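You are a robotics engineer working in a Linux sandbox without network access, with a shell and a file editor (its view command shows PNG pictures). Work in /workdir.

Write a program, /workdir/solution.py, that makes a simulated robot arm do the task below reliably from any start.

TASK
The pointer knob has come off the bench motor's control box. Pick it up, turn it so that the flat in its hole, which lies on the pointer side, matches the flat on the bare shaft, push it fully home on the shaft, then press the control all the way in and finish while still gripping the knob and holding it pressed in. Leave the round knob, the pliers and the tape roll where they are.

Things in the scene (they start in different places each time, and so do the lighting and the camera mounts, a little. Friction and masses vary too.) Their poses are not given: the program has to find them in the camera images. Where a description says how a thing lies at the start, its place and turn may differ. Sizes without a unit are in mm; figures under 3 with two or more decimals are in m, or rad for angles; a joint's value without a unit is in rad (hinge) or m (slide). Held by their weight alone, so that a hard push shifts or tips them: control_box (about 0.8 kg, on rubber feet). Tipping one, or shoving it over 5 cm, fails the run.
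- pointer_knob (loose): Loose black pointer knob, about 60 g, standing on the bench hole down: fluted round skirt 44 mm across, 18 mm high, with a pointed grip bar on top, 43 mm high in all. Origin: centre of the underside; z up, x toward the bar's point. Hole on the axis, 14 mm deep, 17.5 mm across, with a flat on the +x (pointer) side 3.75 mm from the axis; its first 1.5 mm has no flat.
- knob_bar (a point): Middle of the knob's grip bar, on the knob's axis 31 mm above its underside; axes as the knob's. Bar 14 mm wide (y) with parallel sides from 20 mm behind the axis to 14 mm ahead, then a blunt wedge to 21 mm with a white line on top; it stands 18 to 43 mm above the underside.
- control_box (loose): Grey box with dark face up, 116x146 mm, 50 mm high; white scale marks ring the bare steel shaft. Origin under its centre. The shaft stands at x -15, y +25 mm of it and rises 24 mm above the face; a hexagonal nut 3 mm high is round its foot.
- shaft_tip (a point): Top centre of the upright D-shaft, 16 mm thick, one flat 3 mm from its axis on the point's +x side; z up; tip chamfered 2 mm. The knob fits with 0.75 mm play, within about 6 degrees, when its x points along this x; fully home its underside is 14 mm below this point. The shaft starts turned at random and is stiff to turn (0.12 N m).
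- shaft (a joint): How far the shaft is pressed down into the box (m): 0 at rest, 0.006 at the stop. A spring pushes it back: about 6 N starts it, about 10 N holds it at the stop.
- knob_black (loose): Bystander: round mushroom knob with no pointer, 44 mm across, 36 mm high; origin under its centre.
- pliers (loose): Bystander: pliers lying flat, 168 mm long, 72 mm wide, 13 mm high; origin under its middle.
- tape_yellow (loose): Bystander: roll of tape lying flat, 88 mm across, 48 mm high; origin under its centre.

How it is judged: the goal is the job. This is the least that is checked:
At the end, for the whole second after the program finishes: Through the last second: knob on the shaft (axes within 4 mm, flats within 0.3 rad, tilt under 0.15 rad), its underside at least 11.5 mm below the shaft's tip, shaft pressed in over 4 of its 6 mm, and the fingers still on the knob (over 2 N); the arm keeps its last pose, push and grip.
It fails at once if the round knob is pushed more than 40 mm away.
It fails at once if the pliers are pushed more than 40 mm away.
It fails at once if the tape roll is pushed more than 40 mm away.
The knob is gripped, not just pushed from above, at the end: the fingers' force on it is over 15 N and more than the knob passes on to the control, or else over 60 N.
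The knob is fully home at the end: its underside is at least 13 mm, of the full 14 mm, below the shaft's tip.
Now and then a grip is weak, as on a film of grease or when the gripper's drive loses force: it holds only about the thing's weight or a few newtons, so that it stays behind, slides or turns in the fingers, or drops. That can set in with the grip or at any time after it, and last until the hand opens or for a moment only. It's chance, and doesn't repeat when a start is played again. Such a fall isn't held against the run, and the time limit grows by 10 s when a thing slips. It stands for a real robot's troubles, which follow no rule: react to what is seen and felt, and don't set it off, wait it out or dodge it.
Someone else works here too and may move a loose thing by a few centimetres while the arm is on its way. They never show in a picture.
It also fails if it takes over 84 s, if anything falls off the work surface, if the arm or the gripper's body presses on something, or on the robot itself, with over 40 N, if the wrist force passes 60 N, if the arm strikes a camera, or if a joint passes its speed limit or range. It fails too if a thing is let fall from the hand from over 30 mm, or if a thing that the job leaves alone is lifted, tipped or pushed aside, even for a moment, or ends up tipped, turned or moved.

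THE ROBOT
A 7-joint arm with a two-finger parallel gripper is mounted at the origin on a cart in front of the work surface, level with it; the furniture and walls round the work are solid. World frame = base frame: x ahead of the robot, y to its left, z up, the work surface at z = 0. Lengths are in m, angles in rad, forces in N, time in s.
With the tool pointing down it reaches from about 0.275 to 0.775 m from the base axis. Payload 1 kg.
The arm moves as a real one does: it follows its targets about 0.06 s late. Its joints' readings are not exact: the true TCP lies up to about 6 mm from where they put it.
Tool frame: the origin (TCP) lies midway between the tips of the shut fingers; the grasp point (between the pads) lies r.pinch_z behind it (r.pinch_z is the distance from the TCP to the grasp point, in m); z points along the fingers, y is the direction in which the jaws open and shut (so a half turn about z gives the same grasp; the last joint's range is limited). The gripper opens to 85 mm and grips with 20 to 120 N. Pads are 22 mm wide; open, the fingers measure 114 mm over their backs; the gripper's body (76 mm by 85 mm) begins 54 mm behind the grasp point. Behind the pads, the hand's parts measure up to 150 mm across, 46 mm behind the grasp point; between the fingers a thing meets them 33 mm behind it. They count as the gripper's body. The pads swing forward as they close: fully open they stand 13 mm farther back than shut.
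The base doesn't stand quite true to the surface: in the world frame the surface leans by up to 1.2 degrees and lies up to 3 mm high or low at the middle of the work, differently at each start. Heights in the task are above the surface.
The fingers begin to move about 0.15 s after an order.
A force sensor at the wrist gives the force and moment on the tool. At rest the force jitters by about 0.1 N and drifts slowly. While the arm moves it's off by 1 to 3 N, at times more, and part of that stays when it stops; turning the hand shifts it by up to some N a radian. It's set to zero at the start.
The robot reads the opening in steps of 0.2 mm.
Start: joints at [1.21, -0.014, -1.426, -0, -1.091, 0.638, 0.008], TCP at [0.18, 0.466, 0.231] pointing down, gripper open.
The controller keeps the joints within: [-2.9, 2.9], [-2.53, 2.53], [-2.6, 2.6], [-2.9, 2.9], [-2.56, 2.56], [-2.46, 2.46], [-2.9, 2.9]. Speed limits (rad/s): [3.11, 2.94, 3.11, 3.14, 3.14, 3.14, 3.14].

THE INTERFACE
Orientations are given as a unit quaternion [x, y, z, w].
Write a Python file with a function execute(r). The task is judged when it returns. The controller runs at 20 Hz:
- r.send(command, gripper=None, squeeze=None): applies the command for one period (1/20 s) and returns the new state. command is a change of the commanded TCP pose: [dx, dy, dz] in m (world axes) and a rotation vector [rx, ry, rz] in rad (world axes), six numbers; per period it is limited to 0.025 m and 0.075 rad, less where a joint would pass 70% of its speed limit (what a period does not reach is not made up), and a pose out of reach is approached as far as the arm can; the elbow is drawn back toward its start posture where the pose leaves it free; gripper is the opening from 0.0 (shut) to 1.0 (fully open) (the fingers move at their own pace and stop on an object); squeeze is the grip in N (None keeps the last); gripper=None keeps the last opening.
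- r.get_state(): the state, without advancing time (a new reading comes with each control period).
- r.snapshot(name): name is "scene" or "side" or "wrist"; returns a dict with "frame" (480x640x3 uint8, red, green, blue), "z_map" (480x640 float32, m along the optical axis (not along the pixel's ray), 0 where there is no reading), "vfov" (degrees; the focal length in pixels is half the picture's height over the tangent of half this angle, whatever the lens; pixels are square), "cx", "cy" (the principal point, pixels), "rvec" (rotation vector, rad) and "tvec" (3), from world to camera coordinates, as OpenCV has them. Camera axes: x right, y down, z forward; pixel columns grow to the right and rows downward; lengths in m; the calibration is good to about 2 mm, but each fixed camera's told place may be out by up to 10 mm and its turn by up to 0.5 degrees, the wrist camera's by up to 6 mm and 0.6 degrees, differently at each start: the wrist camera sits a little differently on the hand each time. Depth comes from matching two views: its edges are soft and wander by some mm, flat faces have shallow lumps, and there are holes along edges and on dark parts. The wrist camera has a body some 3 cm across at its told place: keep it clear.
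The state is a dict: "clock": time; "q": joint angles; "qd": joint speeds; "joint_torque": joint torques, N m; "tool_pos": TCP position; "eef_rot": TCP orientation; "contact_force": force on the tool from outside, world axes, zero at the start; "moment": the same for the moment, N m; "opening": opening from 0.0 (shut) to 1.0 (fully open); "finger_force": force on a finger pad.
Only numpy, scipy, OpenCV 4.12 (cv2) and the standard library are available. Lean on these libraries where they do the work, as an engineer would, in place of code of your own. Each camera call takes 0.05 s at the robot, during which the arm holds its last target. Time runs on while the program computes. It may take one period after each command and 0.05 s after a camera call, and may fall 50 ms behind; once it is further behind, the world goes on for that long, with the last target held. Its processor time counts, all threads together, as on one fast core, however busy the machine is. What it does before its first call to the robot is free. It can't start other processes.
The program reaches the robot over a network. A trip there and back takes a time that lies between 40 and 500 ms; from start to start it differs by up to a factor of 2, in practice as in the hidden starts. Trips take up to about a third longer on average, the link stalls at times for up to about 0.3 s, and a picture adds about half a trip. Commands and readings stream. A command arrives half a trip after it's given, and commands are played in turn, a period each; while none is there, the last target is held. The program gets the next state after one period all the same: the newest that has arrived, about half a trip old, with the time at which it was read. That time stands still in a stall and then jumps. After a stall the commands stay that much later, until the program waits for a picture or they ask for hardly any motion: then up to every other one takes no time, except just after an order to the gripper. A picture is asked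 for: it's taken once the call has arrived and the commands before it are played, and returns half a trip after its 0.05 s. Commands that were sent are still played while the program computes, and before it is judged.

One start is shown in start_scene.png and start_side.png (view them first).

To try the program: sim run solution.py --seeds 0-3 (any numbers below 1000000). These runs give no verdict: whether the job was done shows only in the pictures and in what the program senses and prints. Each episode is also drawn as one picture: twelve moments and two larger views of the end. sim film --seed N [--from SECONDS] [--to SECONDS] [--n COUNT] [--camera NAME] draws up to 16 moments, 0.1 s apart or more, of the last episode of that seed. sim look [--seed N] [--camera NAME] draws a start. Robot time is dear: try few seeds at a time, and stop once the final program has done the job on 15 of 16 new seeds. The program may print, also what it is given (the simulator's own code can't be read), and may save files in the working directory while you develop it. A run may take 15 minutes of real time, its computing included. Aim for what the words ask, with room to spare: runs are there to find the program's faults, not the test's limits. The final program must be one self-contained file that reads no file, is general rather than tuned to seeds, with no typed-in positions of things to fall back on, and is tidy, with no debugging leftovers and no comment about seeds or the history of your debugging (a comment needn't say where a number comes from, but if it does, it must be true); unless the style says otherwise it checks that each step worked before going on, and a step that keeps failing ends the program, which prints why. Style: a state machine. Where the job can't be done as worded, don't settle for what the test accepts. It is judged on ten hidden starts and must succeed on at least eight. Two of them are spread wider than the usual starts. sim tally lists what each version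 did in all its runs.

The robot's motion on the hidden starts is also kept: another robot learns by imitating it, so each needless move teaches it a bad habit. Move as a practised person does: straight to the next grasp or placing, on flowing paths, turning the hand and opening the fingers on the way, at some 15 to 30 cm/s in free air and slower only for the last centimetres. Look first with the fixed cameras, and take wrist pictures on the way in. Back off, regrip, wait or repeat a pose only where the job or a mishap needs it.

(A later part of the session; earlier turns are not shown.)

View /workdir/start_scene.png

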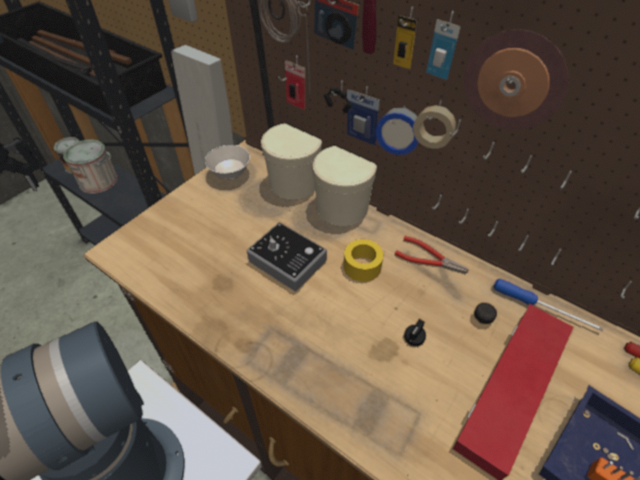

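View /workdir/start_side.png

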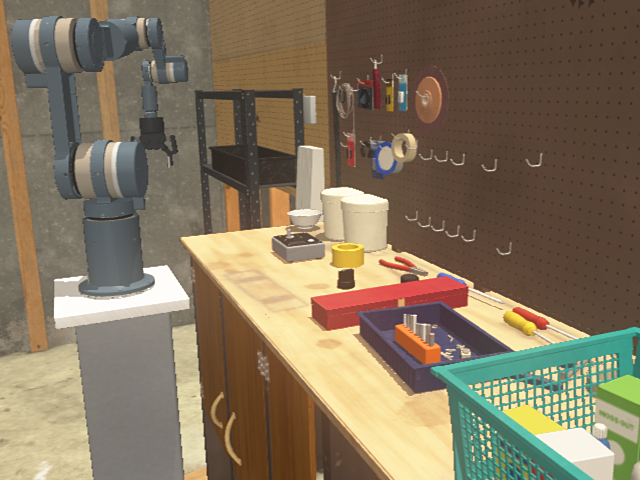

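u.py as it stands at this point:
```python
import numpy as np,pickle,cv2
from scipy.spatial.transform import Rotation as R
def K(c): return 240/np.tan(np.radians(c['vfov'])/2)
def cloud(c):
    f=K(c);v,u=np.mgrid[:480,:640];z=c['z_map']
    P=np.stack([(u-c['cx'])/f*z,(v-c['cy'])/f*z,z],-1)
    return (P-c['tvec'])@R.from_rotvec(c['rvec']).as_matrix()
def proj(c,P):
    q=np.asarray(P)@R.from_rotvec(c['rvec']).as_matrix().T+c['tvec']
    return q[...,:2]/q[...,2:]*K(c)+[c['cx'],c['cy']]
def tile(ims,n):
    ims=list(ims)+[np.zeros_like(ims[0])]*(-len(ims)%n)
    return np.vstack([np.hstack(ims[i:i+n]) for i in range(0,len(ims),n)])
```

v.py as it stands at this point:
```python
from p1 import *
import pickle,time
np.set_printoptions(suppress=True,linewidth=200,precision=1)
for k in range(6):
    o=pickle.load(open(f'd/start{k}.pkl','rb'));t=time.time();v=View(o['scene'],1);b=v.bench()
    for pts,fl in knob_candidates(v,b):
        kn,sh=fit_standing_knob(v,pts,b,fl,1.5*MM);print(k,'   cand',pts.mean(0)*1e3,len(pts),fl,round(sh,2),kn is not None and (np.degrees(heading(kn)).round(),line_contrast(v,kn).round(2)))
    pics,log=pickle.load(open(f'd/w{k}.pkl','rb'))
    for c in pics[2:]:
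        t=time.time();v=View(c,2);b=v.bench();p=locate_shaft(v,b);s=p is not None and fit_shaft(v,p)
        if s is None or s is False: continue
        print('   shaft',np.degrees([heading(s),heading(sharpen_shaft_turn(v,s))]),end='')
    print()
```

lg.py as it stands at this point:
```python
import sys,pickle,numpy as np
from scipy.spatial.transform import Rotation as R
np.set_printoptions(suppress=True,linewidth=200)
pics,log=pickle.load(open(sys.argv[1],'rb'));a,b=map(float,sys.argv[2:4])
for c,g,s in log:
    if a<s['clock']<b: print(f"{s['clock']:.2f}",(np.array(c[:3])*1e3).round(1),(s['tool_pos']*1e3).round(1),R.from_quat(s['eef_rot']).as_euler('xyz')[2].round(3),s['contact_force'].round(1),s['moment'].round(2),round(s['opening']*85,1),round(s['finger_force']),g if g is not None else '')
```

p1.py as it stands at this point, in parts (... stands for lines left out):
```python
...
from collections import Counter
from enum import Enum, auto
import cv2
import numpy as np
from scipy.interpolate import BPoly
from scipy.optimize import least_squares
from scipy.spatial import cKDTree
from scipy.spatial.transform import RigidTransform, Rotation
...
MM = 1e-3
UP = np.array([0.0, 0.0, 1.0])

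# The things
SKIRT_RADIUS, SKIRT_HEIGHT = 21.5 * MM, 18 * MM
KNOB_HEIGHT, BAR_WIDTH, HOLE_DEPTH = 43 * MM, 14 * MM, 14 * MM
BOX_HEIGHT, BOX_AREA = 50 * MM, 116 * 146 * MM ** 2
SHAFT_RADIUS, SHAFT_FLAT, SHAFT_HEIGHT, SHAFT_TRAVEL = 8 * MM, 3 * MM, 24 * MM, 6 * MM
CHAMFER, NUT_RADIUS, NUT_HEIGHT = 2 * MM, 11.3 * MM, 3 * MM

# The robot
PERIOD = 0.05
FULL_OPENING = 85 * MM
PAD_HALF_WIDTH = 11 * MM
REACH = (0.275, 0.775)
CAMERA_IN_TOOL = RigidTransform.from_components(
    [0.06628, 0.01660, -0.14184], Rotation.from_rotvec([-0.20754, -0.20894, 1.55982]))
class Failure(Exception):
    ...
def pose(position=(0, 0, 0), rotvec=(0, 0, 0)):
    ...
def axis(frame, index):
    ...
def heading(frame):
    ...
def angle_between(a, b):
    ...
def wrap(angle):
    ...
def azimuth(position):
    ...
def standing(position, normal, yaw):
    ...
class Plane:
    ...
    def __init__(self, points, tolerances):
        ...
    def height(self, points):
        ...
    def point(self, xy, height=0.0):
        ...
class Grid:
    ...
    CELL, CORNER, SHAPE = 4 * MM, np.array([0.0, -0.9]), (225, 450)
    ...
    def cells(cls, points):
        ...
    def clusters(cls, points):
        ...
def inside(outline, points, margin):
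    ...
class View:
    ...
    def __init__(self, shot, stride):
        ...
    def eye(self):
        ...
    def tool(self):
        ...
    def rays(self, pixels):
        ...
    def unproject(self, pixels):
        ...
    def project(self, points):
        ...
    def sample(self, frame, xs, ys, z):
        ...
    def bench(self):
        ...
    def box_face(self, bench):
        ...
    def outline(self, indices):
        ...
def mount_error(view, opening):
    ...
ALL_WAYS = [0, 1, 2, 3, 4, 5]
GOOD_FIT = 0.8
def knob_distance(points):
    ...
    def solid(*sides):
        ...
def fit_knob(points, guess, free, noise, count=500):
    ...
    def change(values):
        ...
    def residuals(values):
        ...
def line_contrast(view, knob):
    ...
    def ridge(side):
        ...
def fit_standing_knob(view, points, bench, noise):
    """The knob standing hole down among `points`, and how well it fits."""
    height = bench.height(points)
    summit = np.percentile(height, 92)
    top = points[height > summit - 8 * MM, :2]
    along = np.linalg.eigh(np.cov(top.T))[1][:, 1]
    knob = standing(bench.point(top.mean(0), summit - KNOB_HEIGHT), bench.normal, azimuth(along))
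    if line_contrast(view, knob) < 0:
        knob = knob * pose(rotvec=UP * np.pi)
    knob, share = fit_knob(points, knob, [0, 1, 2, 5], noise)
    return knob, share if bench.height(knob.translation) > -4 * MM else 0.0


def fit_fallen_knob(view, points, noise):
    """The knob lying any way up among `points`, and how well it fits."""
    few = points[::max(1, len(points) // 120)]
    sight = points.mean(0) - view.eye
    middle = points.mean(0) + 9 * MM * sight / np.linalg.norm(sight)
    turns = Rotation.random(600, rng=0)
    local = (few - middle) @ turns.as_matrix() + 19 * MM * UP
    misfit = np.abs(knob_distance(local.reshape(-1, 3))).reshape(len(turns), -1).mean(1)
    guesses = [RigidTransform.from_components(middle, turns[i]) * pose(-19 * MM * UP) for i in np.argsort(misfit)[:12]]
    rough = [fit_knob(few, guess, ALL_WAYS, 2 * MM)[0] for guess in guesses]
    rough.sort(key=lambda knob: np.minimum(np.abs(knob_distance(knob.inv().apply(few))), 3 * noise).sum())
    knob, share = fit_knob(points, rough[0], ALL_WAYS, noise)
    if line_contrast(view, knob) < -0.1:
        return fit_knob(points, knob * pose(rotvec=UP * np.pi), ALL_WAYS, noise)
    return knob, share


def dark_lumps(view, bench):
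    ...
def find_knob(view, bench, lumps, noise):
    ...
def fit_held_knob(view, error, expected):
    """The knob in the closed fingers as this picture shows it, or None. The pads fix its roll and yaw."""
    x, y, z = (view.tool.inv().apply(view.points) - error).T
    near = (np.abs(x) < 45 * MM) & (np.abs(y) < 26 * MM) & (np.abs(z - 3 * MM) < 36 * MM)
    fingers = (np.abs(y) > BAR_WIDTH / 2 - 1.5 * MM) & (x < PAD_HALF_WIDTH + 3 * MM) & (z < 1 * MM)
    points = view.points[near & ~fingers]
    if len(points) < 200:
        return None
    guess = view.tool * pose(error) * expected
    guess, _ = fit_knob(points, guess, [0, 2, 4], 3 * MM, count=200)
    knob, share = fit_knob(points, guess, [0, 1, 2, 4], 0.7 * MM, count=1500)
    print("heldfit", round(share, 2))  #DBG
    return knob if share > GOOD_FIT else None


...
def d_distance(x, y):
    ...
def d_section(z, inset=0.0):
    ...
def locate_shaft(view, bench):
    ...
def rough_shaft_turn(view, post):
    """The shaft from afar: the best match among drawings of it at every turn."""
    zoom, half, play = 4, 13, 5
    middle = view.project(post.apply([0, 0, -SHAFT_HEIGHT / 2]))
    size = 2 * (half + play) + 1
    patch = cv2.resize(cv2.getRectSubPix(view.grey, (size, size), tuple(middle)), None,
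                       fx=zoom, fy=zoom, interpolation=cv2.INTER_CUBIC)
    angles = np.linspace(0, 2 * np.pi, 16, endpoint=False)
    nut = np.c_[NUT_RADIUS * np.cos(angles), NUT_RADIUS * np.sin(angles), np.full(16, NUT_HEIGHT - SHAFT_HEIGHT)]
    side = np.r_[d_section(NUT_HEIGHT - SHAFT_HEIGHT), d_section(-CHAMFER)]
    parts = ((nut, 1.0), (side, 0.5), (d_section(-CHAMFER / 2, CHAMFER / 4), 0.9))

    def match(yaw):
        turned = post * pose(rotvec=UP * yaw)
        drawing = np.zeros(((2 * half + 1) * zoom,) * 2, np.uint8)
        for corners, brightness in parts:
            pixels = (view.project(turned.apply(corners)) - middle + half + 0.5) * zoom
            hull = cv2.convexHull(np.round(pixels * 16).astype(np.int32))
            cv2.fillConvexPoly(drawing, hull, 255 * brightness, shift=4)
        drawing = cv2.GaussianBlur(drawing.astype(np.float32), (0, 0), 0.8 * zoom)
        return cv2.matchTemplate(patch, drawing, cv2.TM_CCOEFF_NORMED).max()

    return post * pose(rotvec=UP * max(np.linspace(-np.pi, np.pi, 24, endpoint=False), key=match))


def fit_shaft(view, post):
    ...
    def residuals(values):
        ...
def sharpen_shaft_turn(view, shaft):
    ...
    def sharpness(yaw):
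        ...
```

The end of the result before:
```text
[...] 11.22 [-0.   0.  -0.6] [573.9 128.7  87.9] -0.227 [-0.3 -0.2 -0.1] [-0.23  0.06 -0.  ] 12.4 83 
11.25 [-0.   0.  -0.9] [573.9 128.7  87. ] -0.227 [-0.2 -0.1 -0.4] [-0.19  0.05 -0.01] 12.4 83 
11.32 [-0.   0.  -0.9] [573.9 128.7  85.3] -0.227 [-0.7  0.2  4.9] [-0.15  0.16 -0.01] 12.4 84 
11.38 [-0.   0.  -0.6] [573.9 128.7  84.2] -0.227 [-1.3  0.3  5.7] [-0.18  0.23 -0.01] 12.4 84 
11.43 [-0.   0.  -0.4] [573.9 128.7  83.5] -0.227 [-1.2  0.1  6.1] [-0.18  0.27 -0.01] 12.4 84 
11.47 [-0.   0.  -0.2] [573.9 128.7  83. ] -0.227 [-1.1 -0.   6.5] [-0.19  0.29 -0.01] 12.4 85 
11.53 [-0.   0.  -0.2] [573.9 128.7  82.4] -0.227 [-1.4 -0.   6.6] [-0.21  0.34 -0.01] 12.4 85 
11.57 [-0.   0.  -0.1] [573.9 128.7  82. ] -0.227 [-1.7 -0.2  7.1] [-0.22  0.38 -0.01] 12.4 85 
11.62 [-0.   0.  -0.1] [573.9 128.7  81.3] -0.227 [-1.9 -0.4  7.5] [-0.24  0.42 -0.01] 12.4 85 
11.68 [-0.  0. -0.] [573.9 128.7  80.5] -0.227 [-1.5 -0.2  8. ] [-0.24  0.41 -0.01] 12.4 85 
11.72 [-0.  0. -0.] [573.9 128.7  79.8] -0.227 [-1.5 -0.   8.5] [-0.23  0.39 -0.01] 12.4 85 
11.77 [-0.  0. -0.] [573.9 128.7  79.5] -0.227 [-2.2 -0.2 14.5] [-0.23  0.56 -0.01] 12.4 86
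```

```bash
cd /workdir; python3 - <<'E'
s=open('p1.py').read()
a=s.index("    knob = standing(bench.point(top.mean(0), summit");b=s.index('def fit_fallen_knob')
s=s[:a]+'''    floor, free = summit - KNOB_HEIGHT, [0, 1, 2, 5]
    for surface in (0.0, BOX_HEIGHT):
        if surface - 12 * MM < floor < surface + 3 * MM or (surface == 0.0 and floor < 0):
            floor, free = surface, [0, 1, 5]
    knob, share = fit_knob(points, standing(bench.point(top.mean(0), floor), bench.normal, azimuth(along)), free, noise)
    if line_contrast(view, knob) < 0:
        return fit_knob(points, knob * pose(rotvec=UP * np.pi), free, noise)
    return knob, share


'''+s[b:]
s=s.replace('''    guess = view.tool * pose(error) * expected
    guess, _ = fit_knob(points, guess, [0, 2, 4], 3 * MM, count=200)
''','''    guess = view.tool * pose(error) * expected
    guess, _ = fit_knob(points[guess.inv().apply(points)[:, 2] > 2 * MM], guess, [0, 2, 4], 3 * MM, count=200)
    points = points[guess.inv().apply(points)[:, 2] > 2 * MM]
''')
open('p1.py','w').write(s)
E
cat > v.py <<'E'
from p1 import *
from u import tile
import p1,pickle,glob
p1.print=lambda *a:None
np.set_printoptions(suppress=True,linewidth=200,precision=1)
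ims=[]
for f in sorted(glob.glob('d/r*.pkl')):
    pics,log=pickle.load(open(f,'rb'))
    v=View(pics[0],1);b=v.bench();L=dark_lumps(v,b);k=find_knob(v,b,L,1.5*MM);s=rough_shaft_turn(v,locate_shaft(v,b))
    sh=sorted([round(fit_standing_knob(v,l,b,1.5*MM)[1],2) for l in L])[-2:]
    w=View(pics[1],2);bw=w.bench();kw=find_knob(w,bw,dark_lumps(w,bw),.7*MM)
    w=View(pics[2],2);sw=fit_shaft(w,locate_shaft(w,w.bench()))
    print(f,np.array(sh)*100,'knob',np.degrees([heading(k),heading(kw)]),round(line_contrast(v,k),2),'shaft',np.degrees([heading(s),heading(sw)]),(sw.translation-s.translation)*1e3,pics[-1]['s']['contact_force'])
    u,vv=v.project(s.apply([0,0,-.012])).astype(int);ims.append(cv2.resize(pics[0]['frame'][vv-15:vv+15,u-15:u+15,::-1],None,fx=10,fy=10,interpolation=cv2.INTER_CUBIC))
    for q,c in((s,(0,0,255)),(shifted(sw,s.translation-sw.translation),(0,255,0))):
        p=(v.project(q.apply([[.012,0,0],[.025,0,0]]))-[u-15.5,vv-15.5])*10;cv2.line(ims[-1],p[0].astype(int),p[1].astype(int),c,1)
cv2.imwrite('a.png',tile(ims,5))
E
OMP_NUM_THREADS=1 python3 v.py
```

View /workdir/a.png

```text
d/r21308189.pkl [58. 93.] knob [ 2.5 -4.4] 0.08 shaft [-15.   -9.9] [-3.5  1.   6.8] [-6.3  0.9 25. ]
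Traceback (most recent call last):
  File "/workdir/v.py", line 15, in <module>
    for q,c in((s,(0,0,255)),(shifted(sw,s.translation-sw.translation),(0,255,0))):
                              ^^^^^^^
NameError: name 'shifted' is not defined
```

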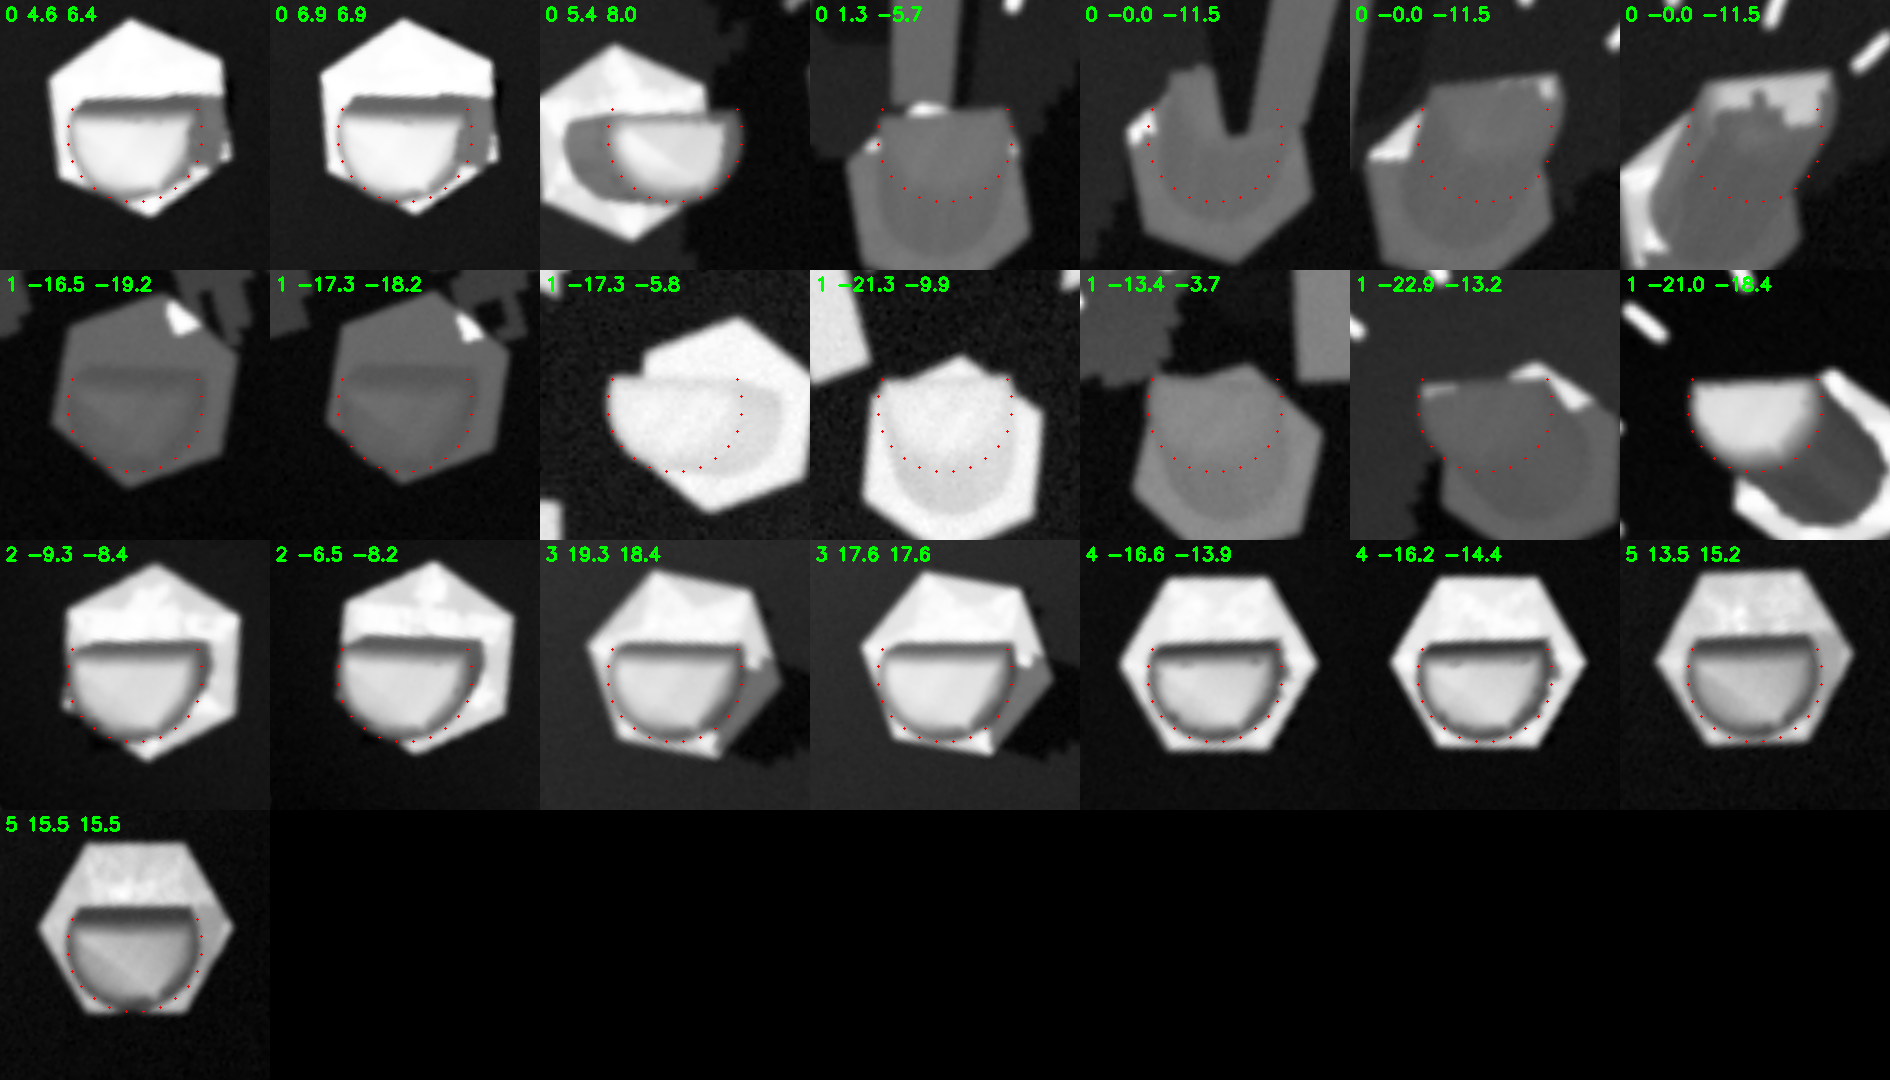

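```bash
cd /workdir; sed -i 's/shifted(sw,s.translation-sw.translation)/pose(s.translation-sw.translation)*sw/' v.py; OMP_NUM_THREADS=1 python3 v.py
```

View /workdir/a.png

```text
d/r21308189.pkl [58. 93.] knob [ 2.5 -4.4] 0.08 shaft [-15.   -9.9] [-3.5  1.   6.8] [-6.3  0.9 25. ]
d/r21310721.pkl [55. 95.] knob [-153.1 -160.3] 0.4 shaft [-15.    3.7] [ 3.8  1.6 -4.1] [-5.9 -3.3 22.8]
d/r21501300.pkl [73. 97.] knob [151.6 151.8] 0.11 shaft [-30.  -15.4] [10.3 -7.2 -2.8] [-3.3 -0.4 15.3]
d/r21502640.pkl [70. 90.] knob [79.3 85.3] 0.13 shaft [-30.   13.8] [ 6.5 -5.4  2.4] [-3.4 -3.  20.2]
d/r21503573.pkl [59. 92.] knob [28.1 22.4] 0.3 shaft [15.  18.4] [  2.4 -12.2   5.6] [-5.4  1.3 24.1]
d/r21504136.pkl [60. 96.] knob [177.1 174.9] 0.24 shaft [-15.  -20.4] [ 2.4 -5.3  7.6] [-3.1 -0.4 15.7]
d/r21525688.pkl [66. 92.] knob [-2.2 -4.3] 0.3 shaft [0.  1.6] [7.8 0.3 1. ] [-0.6  0.4 -0.6]
d/r21527292.pkl [51. 96.] knob [-50.4 -52.8] 0.13 shaft [-15.   11.8] [-8.3  0.5  5.9] [-4.9 -0.3 24.2]
d/r21532853.pkl [54. 94.] knob [139.7 139.3] 0.17 shaft [-30. -30.] [-0.2 -8.5  0.7] [-3.8 -1.3 18.4]
d/r21538273.pkl [74. 92.] knob [82.6 77.7] 0.02 shaft [-30.  -15.4] [ 7.3 -3.2  6.4] [-4.4  1.3 23.7]
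```

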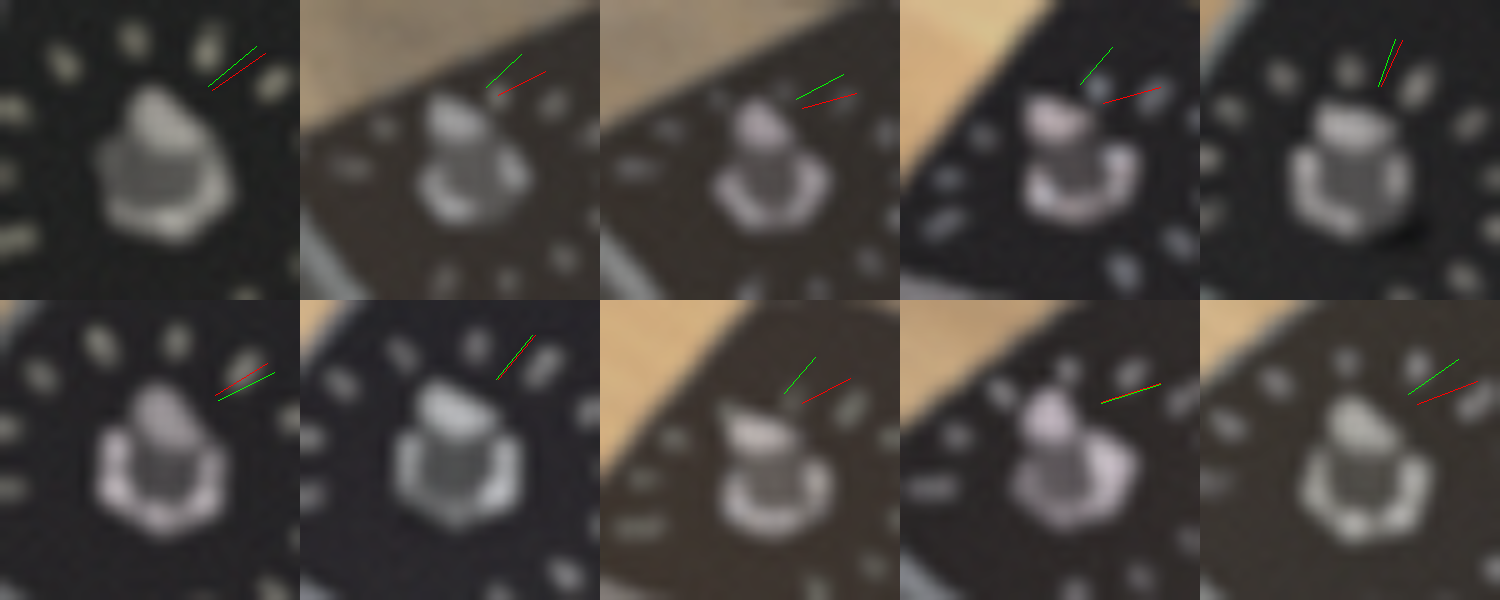

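```bash
cd /workdir; python3 lg.py d/r21501300.pkl 4.3 6.6;
cat > v.py <<'E'
from p1 import *
import p1,pickle,glob,inspect,itertools
p1.print=lambda *a:None
np.set_printoptions(suppress=True,linewidth=200,precision=2)
D=[]
for f in sorted(glob.glob('d/r*.pkl')):
    pics,log=pickle.load(open(f,'rb'))
    v=View(pics[0],1);b=v.bench();L=dark_lumps(v,b);k=find_knob(v,b,L,1.5*MM);p=locate_shaft(v,b)
    w=View(pics[2],2);sw=fit_shaft(w,locate_shaft(w,w.bench()));D.append((v,b,k,p,heading(sharpen_shaft_turn(w,sw))))
for a0,a1 in((3,11),(3,14),(5,17)):
  for w in(1,2):
    def lc(v,k):
        A,B=(v.sample(k,s*np.linspace(a0,a1,7)*MM,np.linspace(-w,w,5)*MM,KNOB_HEIGHT).mean() for s in(1,-1));return (A-B)/(A+B)
    print(a0,a1,w,np.array([lc(d[0],d[2]) for d in D]))
src=inspect.getsource(rough_shaft_turn)
for nr,sd,top,bl in itertools.product((11.3,12.2),(.4,.55),(.9,1.0),(.7,1.0)):
    g=dict(vars(p1));g['NUT_RADIUS']=nr*MM;exec(src.replace('side, 0.5',f'side, {sd}').replace('0.9))',f'{top}))').replace('0.8 * zoom',f'{bl} * zoom').replace('24, end','36, end'),g)
    e=np.degrees([wrap(heading(g['rough_shaft_turn'](d[0],standing(d[3].translation,d[1].normal,0)))-d[4]) for d in D]);print(nr,sd,top,bl,e.round(),e.std().round(),abs(e).mean().round())
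E
OMP_NUM_THREADS=1 python3 v.py
```

```text
4.31 [-0.3 -0.  -7.4] [610.6 -89.2 100.8] 2.637 [ 0.9 -0.2 -0. ] [-0.01 -0.04  0.  ] 40.0 0 
4.36 [-0.2 -0.  -7.4] [610.6 -89.2 100.7] 2.637 [ 1.  -0.1  0.1] [-0.   -0.04  0.  ] 40.0 0 
4.41 [-0.1 -0.1 -7.4] [610.7 -89.2 100.7] 2.637 [ 1.  -0.2  0.1] [-0.   -0.04  0.  ] 40.0 0 
4.45 [-0.1 -0.1 -7. ] [610.9 -89.3 100.7] 2.638 [ 0.7 -0.2  0.6] [-0.   -0.03 -0.  ] 40.0 0 
4.52 [-0.  -0.  -5.5] [612.3 -89.7  97.8] 2.641 [1.5 0.2 1.3] [-0.   -0.07 -0.  ] 40.0 0 
4.56 [-0.  -0.  -3.4] [612.3 -89.7  92.9] 2.644 [1.6 0.8 0.1] [-0.01 -0.09  0.  ] 40.0 0 
4.61 [-0.  -0.  -1.4] [610.3 -89.4  85. ] 2.647 [ 1.6 -0.   0.1] [-0.   -0.05 -0.01] 40.0 0 
4.66 [-0.  -0.  -0.2] [607.5 -89.   76.3] 2.649 [ 1.9  0.3 -0.5] [ 0.   -0.01 -0.  ] 40.0 0 
4.72 [0. 0. 0.] [605.2 -88.6  66.2] 2.651 [ 1.2 -0.3 -0.8] [ 0.01 -0.02  0.  ] 40.0 0 0.0
4.77 [0. 0. 0.] [604.3 -88.5  58.1] 2.651 [ 1.3 -1.   0.5] [-0.01 -0.02 -0.  ] 40.0 0 
4.82 [0. 0. 0.] [604.3 -88.6  50.5] 2.652 [ 1.2 -0.4  1. ] [-0.   -0.03 -0.  ] 40.0 0 
4.85 [0. 0. 0.] [604.5 -88.6  45.6] 2.652 [1.7 0.3 1. ] [-0.01 -0.04 -0.  ] 40.0 0 
4.88 [0. 0. 0.] [604.7 -88.6  42. ] 2.652 [1.7 0.8 0.8] [-0.   -0.05 -0.01] 40.0 0 
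4.93 [0. 0. 0.] [604.7 -88.6  34. ] 2.652 [ 0.8 -0.  -0.4] [-0.   -0.05 -0.  ] 40.0 0 
5.01 [0. 0. 0.] [603.8 -88.5  26.3] 2.652 [ 0.7  0.1 -1.2] [-0.   -0.04 -0.  ] 40.0 0 
5.06 [0. 0. 0.] [603.4 -88.4  23.9] 2.652 [ 0.7  0.4 -1.2] [ 0.   -0.03  0.  ] 40.0 0 
5.09 [0. 0. 0.] [603.4 -88.4  23.5] 2.652 [ 0.7  0.2 -0.8] [-0.   -0.03 -0.01] 40.0 0 
5.17 [0. 0. 0.] [603.7 -88.5  23.5] 2.652 [ 1.1 -0.  -0.1] [ 0.   -0.04  0.  ] 40.0 0 
5.20 [0. 0. 0.] [603.7 -88.5  23.6] 2.652 [0.4 0.3 7.1] [ 0.05  0.03 -0.  ] 36.4 8 
5.26 [0. 0. 0.] [604.7 -88.8  24.6] 2.652 [-2.3  4.8 50.8] [ 0.33  1.26 -0.08] 28.1 26 
5.30 [0. 0. 0.] [605.3 -89.1  25.3] 2.652 [-4.3  0.8 28.5] [ 0.52  0.44 -0.  ] 22.0 14 
5.36 [0. 0. 0.] [605.8 -89.2  25.6] 2.653 [ 1.3  4.2 48.1] [ 0.2   0.54 -0.13] 13.5 40 
5.41 [0. 0. 0.] [605.9 -89.2  25.8] 2.653 [-2.9  2.1 32.2] [ 0.45  0.79 -0.04] 12.6 88 
5.47 [-0.  0.  0.] [605.9 -89.2  25.8] 2.653 [-2.9  2.2 31.6] [ 0.48  0.77 -0.04] 12.6 88 
5.51 [-0.   0.   0.2] [605.9 -89.2  25.8] 2.653 [-2.9  2.2 31.7] [ 0.48  0.78 -0.04] 12.6 88 
5.55 [-0.   0.   0.5] [605.9 -89.2  25.8] 2.653 [-2.9  2.2 31.7] [ 0.48  0.77 -0.04] 12.6 88 
5.60 [-0.   0.   0.9] [605.9 -89.2  25.8] 2.653 [-2.9  2.4 31.7] [ 0.48  0.77 -0.04] 12.6 88 
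5.64 [-0.   0.   1.4] [605.9 -89.2  25.8] 2.653 [-2.9  2.3 31.7] [ 0.49  0.78 -0.04] 12.6 88 
5.70 [-0.   0.   1.9] [605.9 -89.2  25.8] 2.653 [-2.9  2.2 31.7] [ 0.48  0.77 -0.04] 12.6 88 
5.72 [-0.   0.   2.6] [605.9 -89.2  25.8] 2.653 [-2.9  2.2 31.7] [ 0.48  0.77 -0.04] 12.6 88 
5.81 [-0.   0.   3.3] [605.9 -89.2  25.8] 2.653 [-2.9  2.2 31.7] [ 0.48  0.77 -0.04] 12.6 88 
5.87 [-0.  0.  4.] [605.9 -89.2  25.8] 2.653 [-2.9  2.2 31.6] [ 0.48  0.77 -0.05] 12.6 88 
5.92 [-0.   0.   4.7] [605.9 -89.2  25.8] 2.653 [-2.7  2.1 29.8] [ 0.47  0.73 -0.04] 12.6 87 
5.97 [-0.   0.1  5.4] [605.9 -89.2  25.8] 2.653 [-1.1  1.6 17.5] [ 0.39  0.42 -0.03] 12.6 85 
6.02 [-0.   0.1  6. ] [605.9 -89.2  25.9] 2.653 [0.7 0.8 5.4] [ 0.24  0.06 -0.01] 12.6 85 
6.06 [-0.1  0.2  6.5] [605.7 -89.2  26. ] 2.653 [ 1.4 -0.1 -1.2] [-0.01 -0.06 -0.  ] 12.4 83 
6.11 [-0.1  0.3  7. ] [604.4 -89.1  26.7] 2.653 [ 1.2 -0.1 -1.5] [-0.01 -0.07 -0.01] 12.4 83 
6.17 [-0.2  0.5  7.3] [602.2 -88.8  29.2] 2.653 [ 0.6 -0.1 -2.1] [ 0.   -0.01 -0.01] 12.4 83 
6.22 [-0.2  0.8  7.5] [601.7 -88.7  33.5] 2.65 [ 1.2  0.2 -1.5] [ 0.   -0.01 -0.  ] 12.4 83 
6.26 [-0.4  1.2  7.5] [602.2 -88.8  38.4] 2.64 [ 0.7 -0.1 -1.2] [-0.01 -0.03 -0.  ] 12.4 83 
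6.30 [-0.5  1.7  7.4] [603.1 -88.9  44.1] 2.625 [ 0.4 -0.4 -0.7] [-0.01 -0.04  0.  ] 12.4 83 
6.35 [-0.7  2.3  7.3] [604.1 -89.   51.1] 2.595 [-0.1 -0.5 -0.9] [-0.01 -0.05 -0.01] 12.4 83 
6.41 [-0.9  3.   6.9] [604.6 -89.1  59.3] 2.545 [ 2.3 -0.2 -1.1] [-0.01 -0.05 -0.  ] 12.4 83 
6.45 [-1.2  3.8  6.5] [604.5 -89.1  65.2] 2.5 [ 0.8 -0.7 -1.7] [ 0.01 -0.04 -0.  ] 12.4 83 
6.48 [-1.4  4.7  5.9] [604.4 -89.1  69.9] 2.46 [ 0.1 -0.4 -0.9] [ 0.   -0.04 -0.  ] 12.4 83 
6.57 [-1.6  5.4  5.1] [603.9 -88.9  82.2] 2.351 [ 1.3  0.2 -1. ] [-0.02 -0.03 -0.  ] 12.4 83 
3 11 1 [0.39 0.32 0.32 0.48 0.19 0.25 0.29 0.28 0.17 0.3 ]
3 11 2 [0.37 0.28 0.29 0.45 0.2  0.24 0.27 0.26 0.16 0.28]
3 14 1 [0.42 0.3  0.31 0.49 0.23 0.24 0.3  0.27 0.17 0.33]
3 14 2 [0.4  0.27 0.28 0.47 0.23 0.22 0.28 0.26 0.16 0.31]
5 17 1 [0.47 0.24 0.27 0.52 0.3  0.23 0.32 0.28 0.16 0.39]
5 17 2 [0.46 0.21 0.25 0.51 0.29 0.22 0.3  0.27 0.15 0.37]
11.3 0.4 0.9 0.7 [-11. -16. -17. -24. -18. -11. -12. -20. -14. -15.] 4.0 16.0
11.3 0.4 0.9 1.0 [-11. -16. -17. -24. -18. -11. -12. -20. -14. -15.] 4.0 16.0
11.3 0.4 1.0 0.7 [-11. -26. -17. -24.  -8. -11. -12. -20. -14. -15.] 6.0 16.0
11.3 0.4 1.0 1.0 [-11. -26. -17. -44. -18. -11. -12. -20. -14. -15.] 9.0 19.0
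11.3 0.55 0.9 0.7 [-11. -26. -17. -44.   2. -11. -12. -20.  -4. -15.] 12.0 16.0
11.3 0.55 0.9 1.0 [-11. -26. -17. -44. -18. -11. -12. -20.  -4. -15.] 10.0 18.0
11.3 0.55 1.0 0.7 [-11. -26. -17. -44.   2. -11. -12. -20.  -4. -15.] 12.0 16.0
11.3 0.55 1.0 1.0 [-11. -26. -17. -44. -18. -11. -12. -20.  -4. -25.] 11.0 19.0
12.2 0.4 0.9 0.7 [-21. -16. -17. -24.  -8.  -1. -12. -20. -14. -15.] 6.0 15.0
12.2 0.4 0.9 1.0 [-21. -16. -17. -24.  -8.  -1. -12. -20. -14. -15.] 6.0 15.0
12.2 0.4 1.0 0.7 [-21. -16. -17. -24.  -8.  -1. -12. -20. -14. -15.] 6.0 15.0
12.2 0.4 1.0 1.0 [-11. -16. -17. -24.  -8.  -1. -12. -20. -14. -15.] 6.0 14.0
12.2 0.55 0.9 0.7 [-21. -16. -17. -24.  -8.  -1. -12. -20. -14. -15.] 6.0 15.0
12.2 0.55 0.9 1.0 [-11. -26. -17. -44.  -8.  -1. -12. -20. -14. -15.] 11.0 17.0
12.2 0.55 1.0 0.7 [-11. -16. -37. -44.  -8.  -1. -12. -20. -14. -15.] 12.0 18.0
12.2 0.55 1.0 1.0 [-11. -26. -37. -44.  -8.  -1. -12. -20.  -4. -25.] 13.0 19.0
```

```bash
cd /workdir; cat > v.py <<'E'
from p1 import *
from u import tile
import p1,pickle,glob
np.set_printoptions(suppress=True,linewidth=200,precision=1)
ims=[]
for f in sorted(glob.glob('d/r*.pkl')):
    pics,log=pickle.load(open(f,'rb'));c=pics[1];v=View(c,1);op=c['s']['opening']*.085;e=mount_error(View(c,2),op)
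    x,y,z=(v.tool.inv().apply(v.points)-[e[0],e[1],0]).T/MM;y=y+op/2/MM
    m=(abs(z+38)<12)&(y>-4)&(y<2)&(x<8)&(x>-9)
    im=np.zeros((400,190,3),'u1');im[np.clip(((z[m]+50)*16).astype(int),0,399),np.clip(((y[m]+5)*25).astype(int),0,189)]=255;ims.append(im)
    m&=(y<.3)&(y>-2);g=np.arange(-48,-30,.1);k=np.exp(-.5*((z[m][:,None]-g)/.7)**2).sum(0)
    # tip outline
    zs=np.arange(-14,10,.1);P=np.array([[e[0]+.011,e[1]-op/2-yy*MM,zz*MM] for zz in zs for yy in (2,3,4,5)]);uv=v.project(v.tool.apply(P)).astype('f4').reshape(len(zs),4,2)
    pr=cv2.remap(v.grey,uv,None,1).mean(1);d=abs(pr[10:]-pr[:-10])
    oc=np.abs(cv2.remap(v.depth,uv,None,0)-.145)<.02
    mm=(abs(y+3.5)<1.5)&(x>10)&(z<15)&(z>-30)
    print(f,e*1e3,'mode',g[k.argmax()].round(1),k.max().round(),np.median(k).round(),'tip',zs[5+d.argmax()].round(1),d.max().round(),'diff',(zs[5+d.argmax()]-g[k.argmax()]).round(1),'graspF',max(s['contact_force'][2] for _,_,s in log if s['clock']<pics[2]['s']['clock']).round(1))
cv2.imwrite('a.png',tile(ims,10))
E
OMP_NUM_THREADS=1 python3 v.py
```

View /workdir/a.png

```text
d/r21308189.pkl [-2.9 -2.4 -3.2] mode -39.4 391.0 106.0 tip -5.3 11.0 diff 34.1 graspF 19.9
d/r21310721.pkl [-3.7  3.6 -4. ] mode -40.4 342.0 101.0 tip -6.6 52.0 diff 33.8 graspF 27.9
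d/r21501300.pkl [0.8 1.6 1.1] mode -33.8 341.0 97.0 tip -0.8 16.0 diff 33.0 graspF 50.8
d/r21502640.pkl [4.3 3.  0.4] mode -35.8 337.0 80.0 tip -2.8 67.0 diff 33.0 graspF 20.9
d/r21503573.pkl [-4.5  2.3 -2.1] mode -37.6 315.0 91.0 tip -4.0 56.0 diff 33.6 graspF 19.9
d/r21504136.pkl [-0.2  1.6 -4.3] mode -40.8 376.0 126.0 tip -6.0 4.0 diff 34.8 graspF 19.2
d/r21525688.pkl [-0.1  3.9 -3.4] mode -40.3 349.0 89.0 tip -6.6 11.0 diff 33.7 graspF 21.9
d/r21527292.pkl [-1.6 -0.5 -2.4] mode -39.7 359.0 99.0 tip -5.7 64.0 diff 34.0 graspF 17.8
d/r21532853.pkl [-0.8  3.3 -5.2] mode -42.6 352.0 86.0 tip -8.5 39.0 diff 34.1 graspF 15.5
d/r21538273.pkl [-0.5 -0.1 -4.1] mode -39.9 333.0 125.0 tip -6.6 32.0 diff 33.3 graspF 22.3
```

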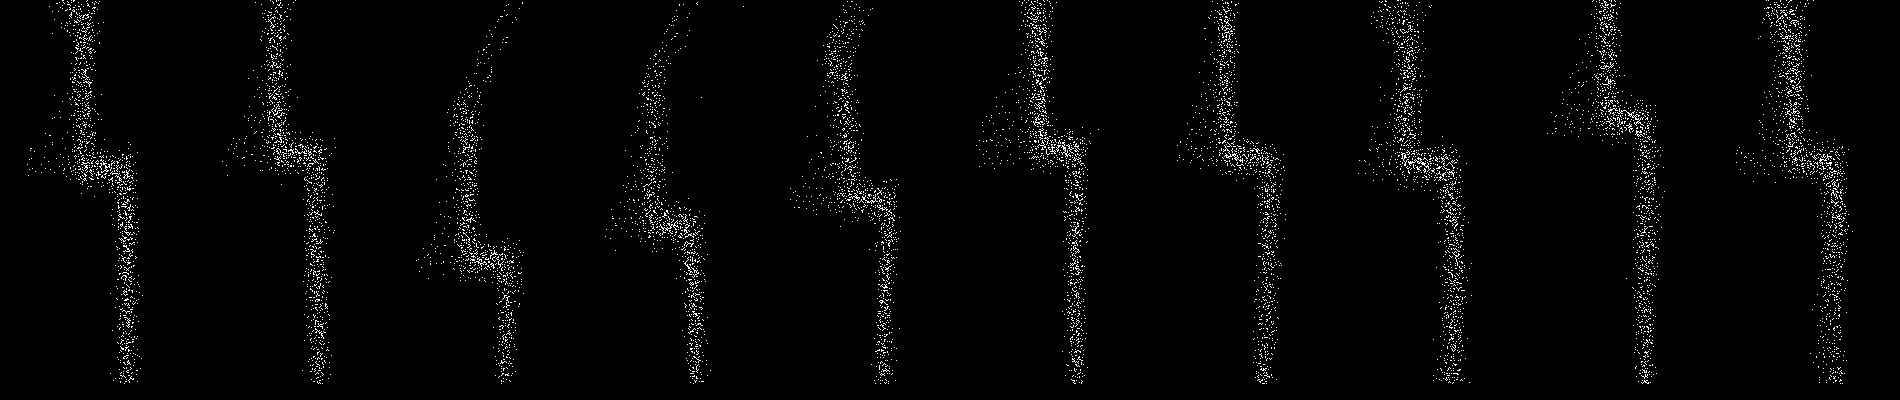

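```bash
cd /workdir; python3 lg.py d/r21525688.pkl 4.0 5.3; python3 lg.py d/r21532853.pkl 9.7 10.8;python3 - <<'E'
import pickle,glob,numpy as np
for f in sorted(glob.glob('d/r*.pkl')):
    pics,log=pickle.load(open(f,'rb'));print(f,min(s['finger_force'] for _,_,s in log if s['opening']<.16 and s['clock']>0), )
E
```

```text
4.08 [0. 0. 0.] [583.4 244.9  50.3] 3.076 [-1.   0.7 -1. ] [-0.02  0.03  0.  ] 40.0 0 0.0
4.13 [0. 0. 0.] [584.2 244.9  45.5] 3.075 [-0.8  0.3  0.1] [-0.01 -0.   -0.  ] 40.0 0 
4.18 [0. 0. 0.] [585.1 245.   40.1] 3.075 [-0.4  1.3  0.5] [ 0.   -0.03  0.01] 40.0 0 
4.22 [0. 0. 0.] [585.4 245.   35.1] 3.074 [0.  0.8 0. ] [ 0.   -0.03 -0.  ] 40.0 0 
4.28 [0. 0. 0.] [585.1 244.7  29.1] 3.074 [-0.8  1.  -1.1] [ 0.   -0.02  0.  ] 40.0 0 
4.33 [0. 0. 0.] [584.3 244.3  24.6] 3.074 [-0.9  1.  -0.6] [-0.01 -0.02 -0.  ] 40.0 0 
4.36 [0. 0. 0.] [583.9 244.   22.7] 3.074 [-0.9  0.7 -1. ] [-0.01 -0.01  0.  ] 40.0 0 
4.43 [0. 0. 0.] [583.9 243.9  21.7] 3.073 [-0.9  0.9 -0.2] [-0.01 -0.01 -0.  ] 40.0 0 
4.47 [0. 0. 0.] [584.1 244.   21.7] 3.073 [-0.7  0.9 -0.3] [ 0.   -0.02  0.  ] 40.0 0 
4.54 [0. 0. 0.] [584.2 244.   21.7] 3.073 [-0.8  0.7 -0.3] [-0.   -0.01 -0.  ] 37.6 0 
4.57 [0. 0. 0.] [584.2 244.   21.7] 3.073 [-0.8  0.7 -0.1] [-0.01 -0.02 -0.01] 34.2 0 
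4.62 [0. 0. 0.] [584.3 244.   21.7] 3.073 [-0.7  0.7 -0.1] [-0.01 -0.02 -0.  ] 26.8 0 
4.67 [0. 0. 0.] [584.3 244.   21.7] 3.073 [-0.8  0.7 -0.1] [-0.   -0.02 -0.01] 18.0 0 
4.73 [0. 0. 0.] [584.6 244.1  21.9] 3.073 [ 0.   0.4 21.9] [-0.05 -0.09  0.01] 12.4 83 
4.77 [-0. -0.  0.] [584.6 244.1  21.9] 3.073 [-1.3  0.4 14.4] [-0.06  0.17 -0.01] 12.4 82 
4.83 [-0.  -0.   0.1] [584.6 244.1  21.9] 3.073 [-1.2  0.5 14.6] [-0.05  0.16 -0.  ] 12.4 82 
4.88 [-0.  -0.   0.1] [584.6 244.1  21.9] 3.073 [-1.2  0.5 14.6] [-0.05  0.16 -0.  ] 12.4 82 
4.94 [-0.  -0.   0.2] [584.6 244.1  21.9] 3.073 [-1.2  0.6 14.6] [-0.05  0.16 -0.01] 12.4 82 
4.99 [-0.  -0.   0.4] [584.6 244.1  21.9] 3.073 [-1.2  0.7 14.5] [-0.05  0.16  0.  ] 12.4 82 
5.03 [-0.  -0.   0.6] [584.6 244.1  21.9] 3.073 [-1.2  0.5 14.6] [-0.06  0.16 -0.01] 12.4 82 
5.08 [-0.  -0.   0.8] [584.6 244.1  21.9] 3.073 [-1.3  0.5 14.5] [-0.06  0.16  0.  ] 12.4 82 
5.13 [-0. -0.  1.] [584.6 244.1  21.9] 3.073 [-1.3  0.7 14.6] [-0.06  0.17 -0.  ] 12.4 82 
5.18 [-0.  -0.   1.2] [584.6 244.1  21.9] 3.073 [-1.2  0.6 14.6] [-0.06  0.17 -0.01] 12.4 82 
5.22 [-0.  -0.   1.5] [584.6 244.1  21.9] 3.073 [-1.2  0.6 14.5] [-0.05  0.17  0.  ] 12.4 82 
5.28 [-0.  -0.   1.7] [584.6 244.1  21.9] 3.073 [-1.3  0.6 14.5] [-0.05  0.17 -0.  ] 12.4 82 
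9.71 [0. 0. 0.] [ 621.2 -133.4   25.9] 2.432 [-1.  -0.3  0.1] [-0.02  0.01 -0.  ] 40.0 0 
9.78 [0. 0. 0.] [ 621.3 -133.4   25.9] 2.432 [-0.8 -0.2  0.2] [-0.02  0.01 -0.01] 40.0 0 
9.81 [0. 0. 0.] [ 621.3 -133.4   25.9] 2.432 [-0.9 -0.3  0.3] [-0.02  0.01 -0.01] 40.0 0 
9.88 [0. 0. 0.] [ 621.3 -133.4   25.9] 2.432 [-0.9 -0.4  0.1] [-0.02  0.02 -0.01] 40.0 0 
9.93 [0. 0. 0.] [ 621.3 -133.4   25.9] 2.432 [-1.  -0.4  0.2] [-0.02  0.02 -0.01] 40.0 0 
9.95 [0. 0. 0.] [ 621.3 -133.4   25.9] 2.432 [-0.9 -0.4  0.1] [-0.02  0.01 -0.01] 40.0 0 
9.98 [0. 0. 0.] [ 621.3 -133.4   25.8] 2.432 [-0.9 -0.4  0. ] [-0.01  0.02 -0.  ] 40.0 0 
10.07 [0. 0. 0.] [ 621.3 -133.4   25.8] 2.432 [-1.  -0.4  0.1] [-0.02  0.02 -0.  ] 36.4 0 
10.13 [0. 0. 0.] [ 621.3 -133.4   25.8] 2.432 [-1.  -0.3  0. ] [-0.02  0.02 -0.  ] 26.8 0 
10.18 [0. 0. 0.] [ 621.3 -133.4   25.8] 2.432 [-1.  -0.3  0.1] [-0.02  0.01 -0.  ] 19.3 0 
10.22 [0. 0. 0.] [ 621.3 -133.4   25.8] 2.432 [-2.2  0.5 15.5] [0.06 0.27 0.01] 13.3 29 
10.28 [0. 0. 0.] [ 621.6 -133.5   26. ] 2.432 [-0.8  1.1 13.5] [ 0.16  0.13 -0.01] 12.4 81 
10.32 [-0.   0.   0.1] [ 621.6 -133.5   26. ] 2.432 [-0.9  1.  13.7] [ 0.17  0.13 -0.01] 12.4 81 
10.38 [-0.   0.   0.5] [ 621.6 -133.5   26. ] 2.432 [-0.9  1.  13.9] [ 0.16  0.14 -0.01] 12.4 81 
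10.43 [-0.   0.   1.1] [ 621.6 -133.5   25.9] 2.432 [-0.1  0.7  8.2] [ 0.11 -0.09 -0.  ] 12.4 81 
10.47 [-0.   0.   2.1] [ 621.5 -133.5   25.9] 2.432 [-0.8 -0.5  1.4] [-0.05  0.03 -0.  ] 12.8 61 
10.53 [-0.   0.   3.2] [ 621.5 -133.5   25.8] 2.432 [-0.5 -0.3 -0. ] [-0.01 -0.01 -0.  ] 13.7 11 
10.57 [-0.   0.   4.4] [ 621.5 -133.5   25.8] 2.432 [-0.9 -0.4 -0.3] [-0.01  0.01 -0.  ] 13.7 7 
10.60 [-0.   0.   5.8] [ 621.5 -133.5   25.8] 2.432 [-1.  -0.3 -0.3] [-0.02  0.02 -0.  ] 13.7 6 
10.68 [-0.1  0.1  7. ] [ 621.5 -133.5   25.8] 2.432 [-1.  -0.4 -0.3] [-0.02  0.02 -0.  ] 13.7 6 
10.72 [-0.1  0.2  8.2] [ 621.5 -133.5   25.8] 2.432 [-1.1 -0.4 -0.4] [-0.02  0.02 -0.  ] 13.7 6 
10.78 [-0.3  0.4  9.1] [ 621.5 -133.5   25.8] 2.432 [-1.  -0.4 -0.4] [-0.02  0.01  0.  ] 13.7 6 
d/r21308189.pkl 30.332729816436768
d/r21310721.pkl 36.01032619248144
d/r21501300.pkl 39.79116680793595
d/r21502640.pkl 74.43696890157298
d/r21503573.pkl 77.918940782547
d/r21504136.pkl 28.96954447031021
d/r21525688.pkl 79.88780736923218
d/r21527292.pkl 77.93869614601135
d/r21532853.pkl 28.567821979522705
d/r21538273.pkl 29.54224169254303
```

```bash
cd /workdir; python3 lg.py d/r21532853.pkl 10.7 13.4 | cut -c1-200| awk 'NR%2'; python3 - <<'E'
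import pickle,glob,numpy as np
for f in sorted(glob.glob('d/r*.pkl')):
    pics,log=pickle.load(open(f,'rb'));F=np.array([s['finger_force'] for _,_,s in log]);i=np.flatnonzero((F>60)&(np.array([s['opening'] for _,_,s in log])<.16))[0];print(f,F[i:].min(),(F[i:]<50).sum())
E
```

```text
10.72 [-0.1  0.2  8.2] [ 621.5 -133.5   25.8] 2.432 [-1.1 -0.4 -0.4] [-0.02  0.02 -0.  ] 13.7 6 
10.82 [-0.5  0.8  9.8] [ 621.5 -133.5   25.8] 2.432 [-1.  -0.3 -0.2] [-0.01  0.02 -0.01] 13.7 6 
10.93 [-1.4  2.1 10. ] [ 621.2 -133.4   25.7] 2.432 [-0.9 -0.3  0. ] [-0.02 -0.01 -0.  ] 13.7 6 
11.03 [-3.   4.4  8.9] [ 618.4 -132.8   26.3] 2.432 [-1.9  0.2 -0.7] [-0.01  0.02 -0.  ] 13.7 6 
11.12 [-4.4  6.6  6.6] [ 616.6 -132.4   34.4] 2.432 [-1.3 -0.2 -1. ] [-0.02  0.03 -0.  ] 13.7 6 
11.22 [-5.2  7.8  4.4] [ 618.8 -132.8   54.7] 2.421 [-0.8 -0.2 -0.6] [-0.02  0.01 -0.  ] 12.1 83 
11.32 [-5.5  8.2  3. ] [ 620.  -133.1   77.2] 2.372 [-0.8  0.  -0.2] [-0.02 -0.01 -0.  ] 12.1 83 
11.43 [-5.7  8.4  2.1] [ 617.8 -131.1  100.1] 2.265 [-0.8 -0.2  0.2] [-0.05  0.01  0.01] 12.1 83 
11.48 [-5.7  8.5  1.4] [ 615.8 -128.3  109.9] 2.202 [-1.5 -0.6  0. ] [-0.05  0.04 -0.  ] 12.1 83 
11.62 [-5.7  8.5  1. ] [ 609.  -114.4  134.8] 2.026 [ 0.1 -0.2  1.9] [-0.03 -0.03 -0.  ] 12.1 83 
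11.72 [-5.8  8.6  0.7] [597.1 -98.4 145.7] 1.896 [ 0.2  0.5 -0.1] [-0.    0.04  0.01] 12.1 83 
11.82 [-5.8  8.6  0.5] [587.2 -83.8 150.7] 1.769 [ 0.8 -0.9  0.3] [-0.03  0.   -0.01] 12.1 83 
11.92 [-5.8  8.6  0.3] [576.5 -68.1 154.7] 1.648 [ 0.7 -0.4  0.2] [-0.01  0.01 -0.  ] 12.1 83 
12.02 [-5.8  8.6  0.1] [565.1 -50.6 158.1] 1.515 [-0.9 -0.7  0.3] [-0.01  0.01 -0.  ] 12.1 83 
12.12 [-5.8  8.6 -0. ] [552.8 -31.5 160.8] 1.37 [-0.  -0.2  0.3] [-0.01  0.   -0.  ] 12.1 83 
12.22 [-5.8  8.6 -0.1] [542.3 -15.2 162.2] 1.247 [0.  0.4 0.2] [-0.02  0.01 -0.01] 12.1 83 
12.22 [-5.8  8.6 -0.3] [541.4 -13.8 162.3] 1.236 [-0.1  0.4 -0.1] [-0.01 -0.01 -0.  ] 12.1 83 
12.42 [-5.8  8.6 -0.4] [519.3  19.5 164.1] 0.98 [-0.7  0.1 -0.1] [-0.01 -0.    0.01] 12.1 83 
12.52 [-5.8  8.6 -0.6] [507.9  36.8 164.4] 0.847 [ 0.8 -0.1 -1.7] [-0.03 -0.01  0.02] 12.1 83 
12.61 [-5.6  8.3 -0.7] [498.9  49.9 164.6] 0.767 [ 0.3 -0.8 -0.5] [0.03 0.05 0.02] 12.1 83 
12.71 [-5.   7.4 -0.9] [492.4  60.6 164.7] 0.653 [-1.  -1.  -0.3] [-0.08 -0.05  0.01] 12.1 83 
12.79 [-4.   5.9 -1. ] [482.6  75.1 164.2] 0.544 [-1.2 -0.6 -0. ] [-0.02 -0.    0.02] 12.1 83 
12.93 [-2.8  4.1 -1. ] [466.6  98.8 163.4] 0.368 [-0.3 -0.4  0.1] [-0.02  0.    0.02] 12.1 83 
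13.02 [-1.5  2.3 -1. ] [456.2 114.8 162.8] 0.245 [ 0.9 -0.9 -1.3] [-0.02 -0.01  0.03] 12.1 83 
13.11 [-0.5  0.7 -0.9] [445.7 130.6 161.8] 0.123 [ 0.7 -0.5  0.2] [-0.02 -0.    0.03] 12.1 83 
13.21 [-0.   0.  -0.2] [434.5 147.4 160.4] -0.01 [ 1.2  0.  -1.3] [-0.01  0.01  0.03] 12.1 83 
d/r21308189.pkl 78.5899293422699 0
d/r21310721.pkl 80.03693146725709 0
d/r21501300.pkl 82.99427756195655 0
d/r21502640.pkl 74.43696890157298 0
d/r21503573.pkl 77.918940782547 0
d/r21504136.pkl 77.97574996948242 0
d/r21525688.pkl 79.88780736923218 0
d/r21527292.pkl 77.93869614601135 0
d/r21532853.pkl 5.900683030486107 13
d/r21538273.pkl 6.8703677505254745 2
```

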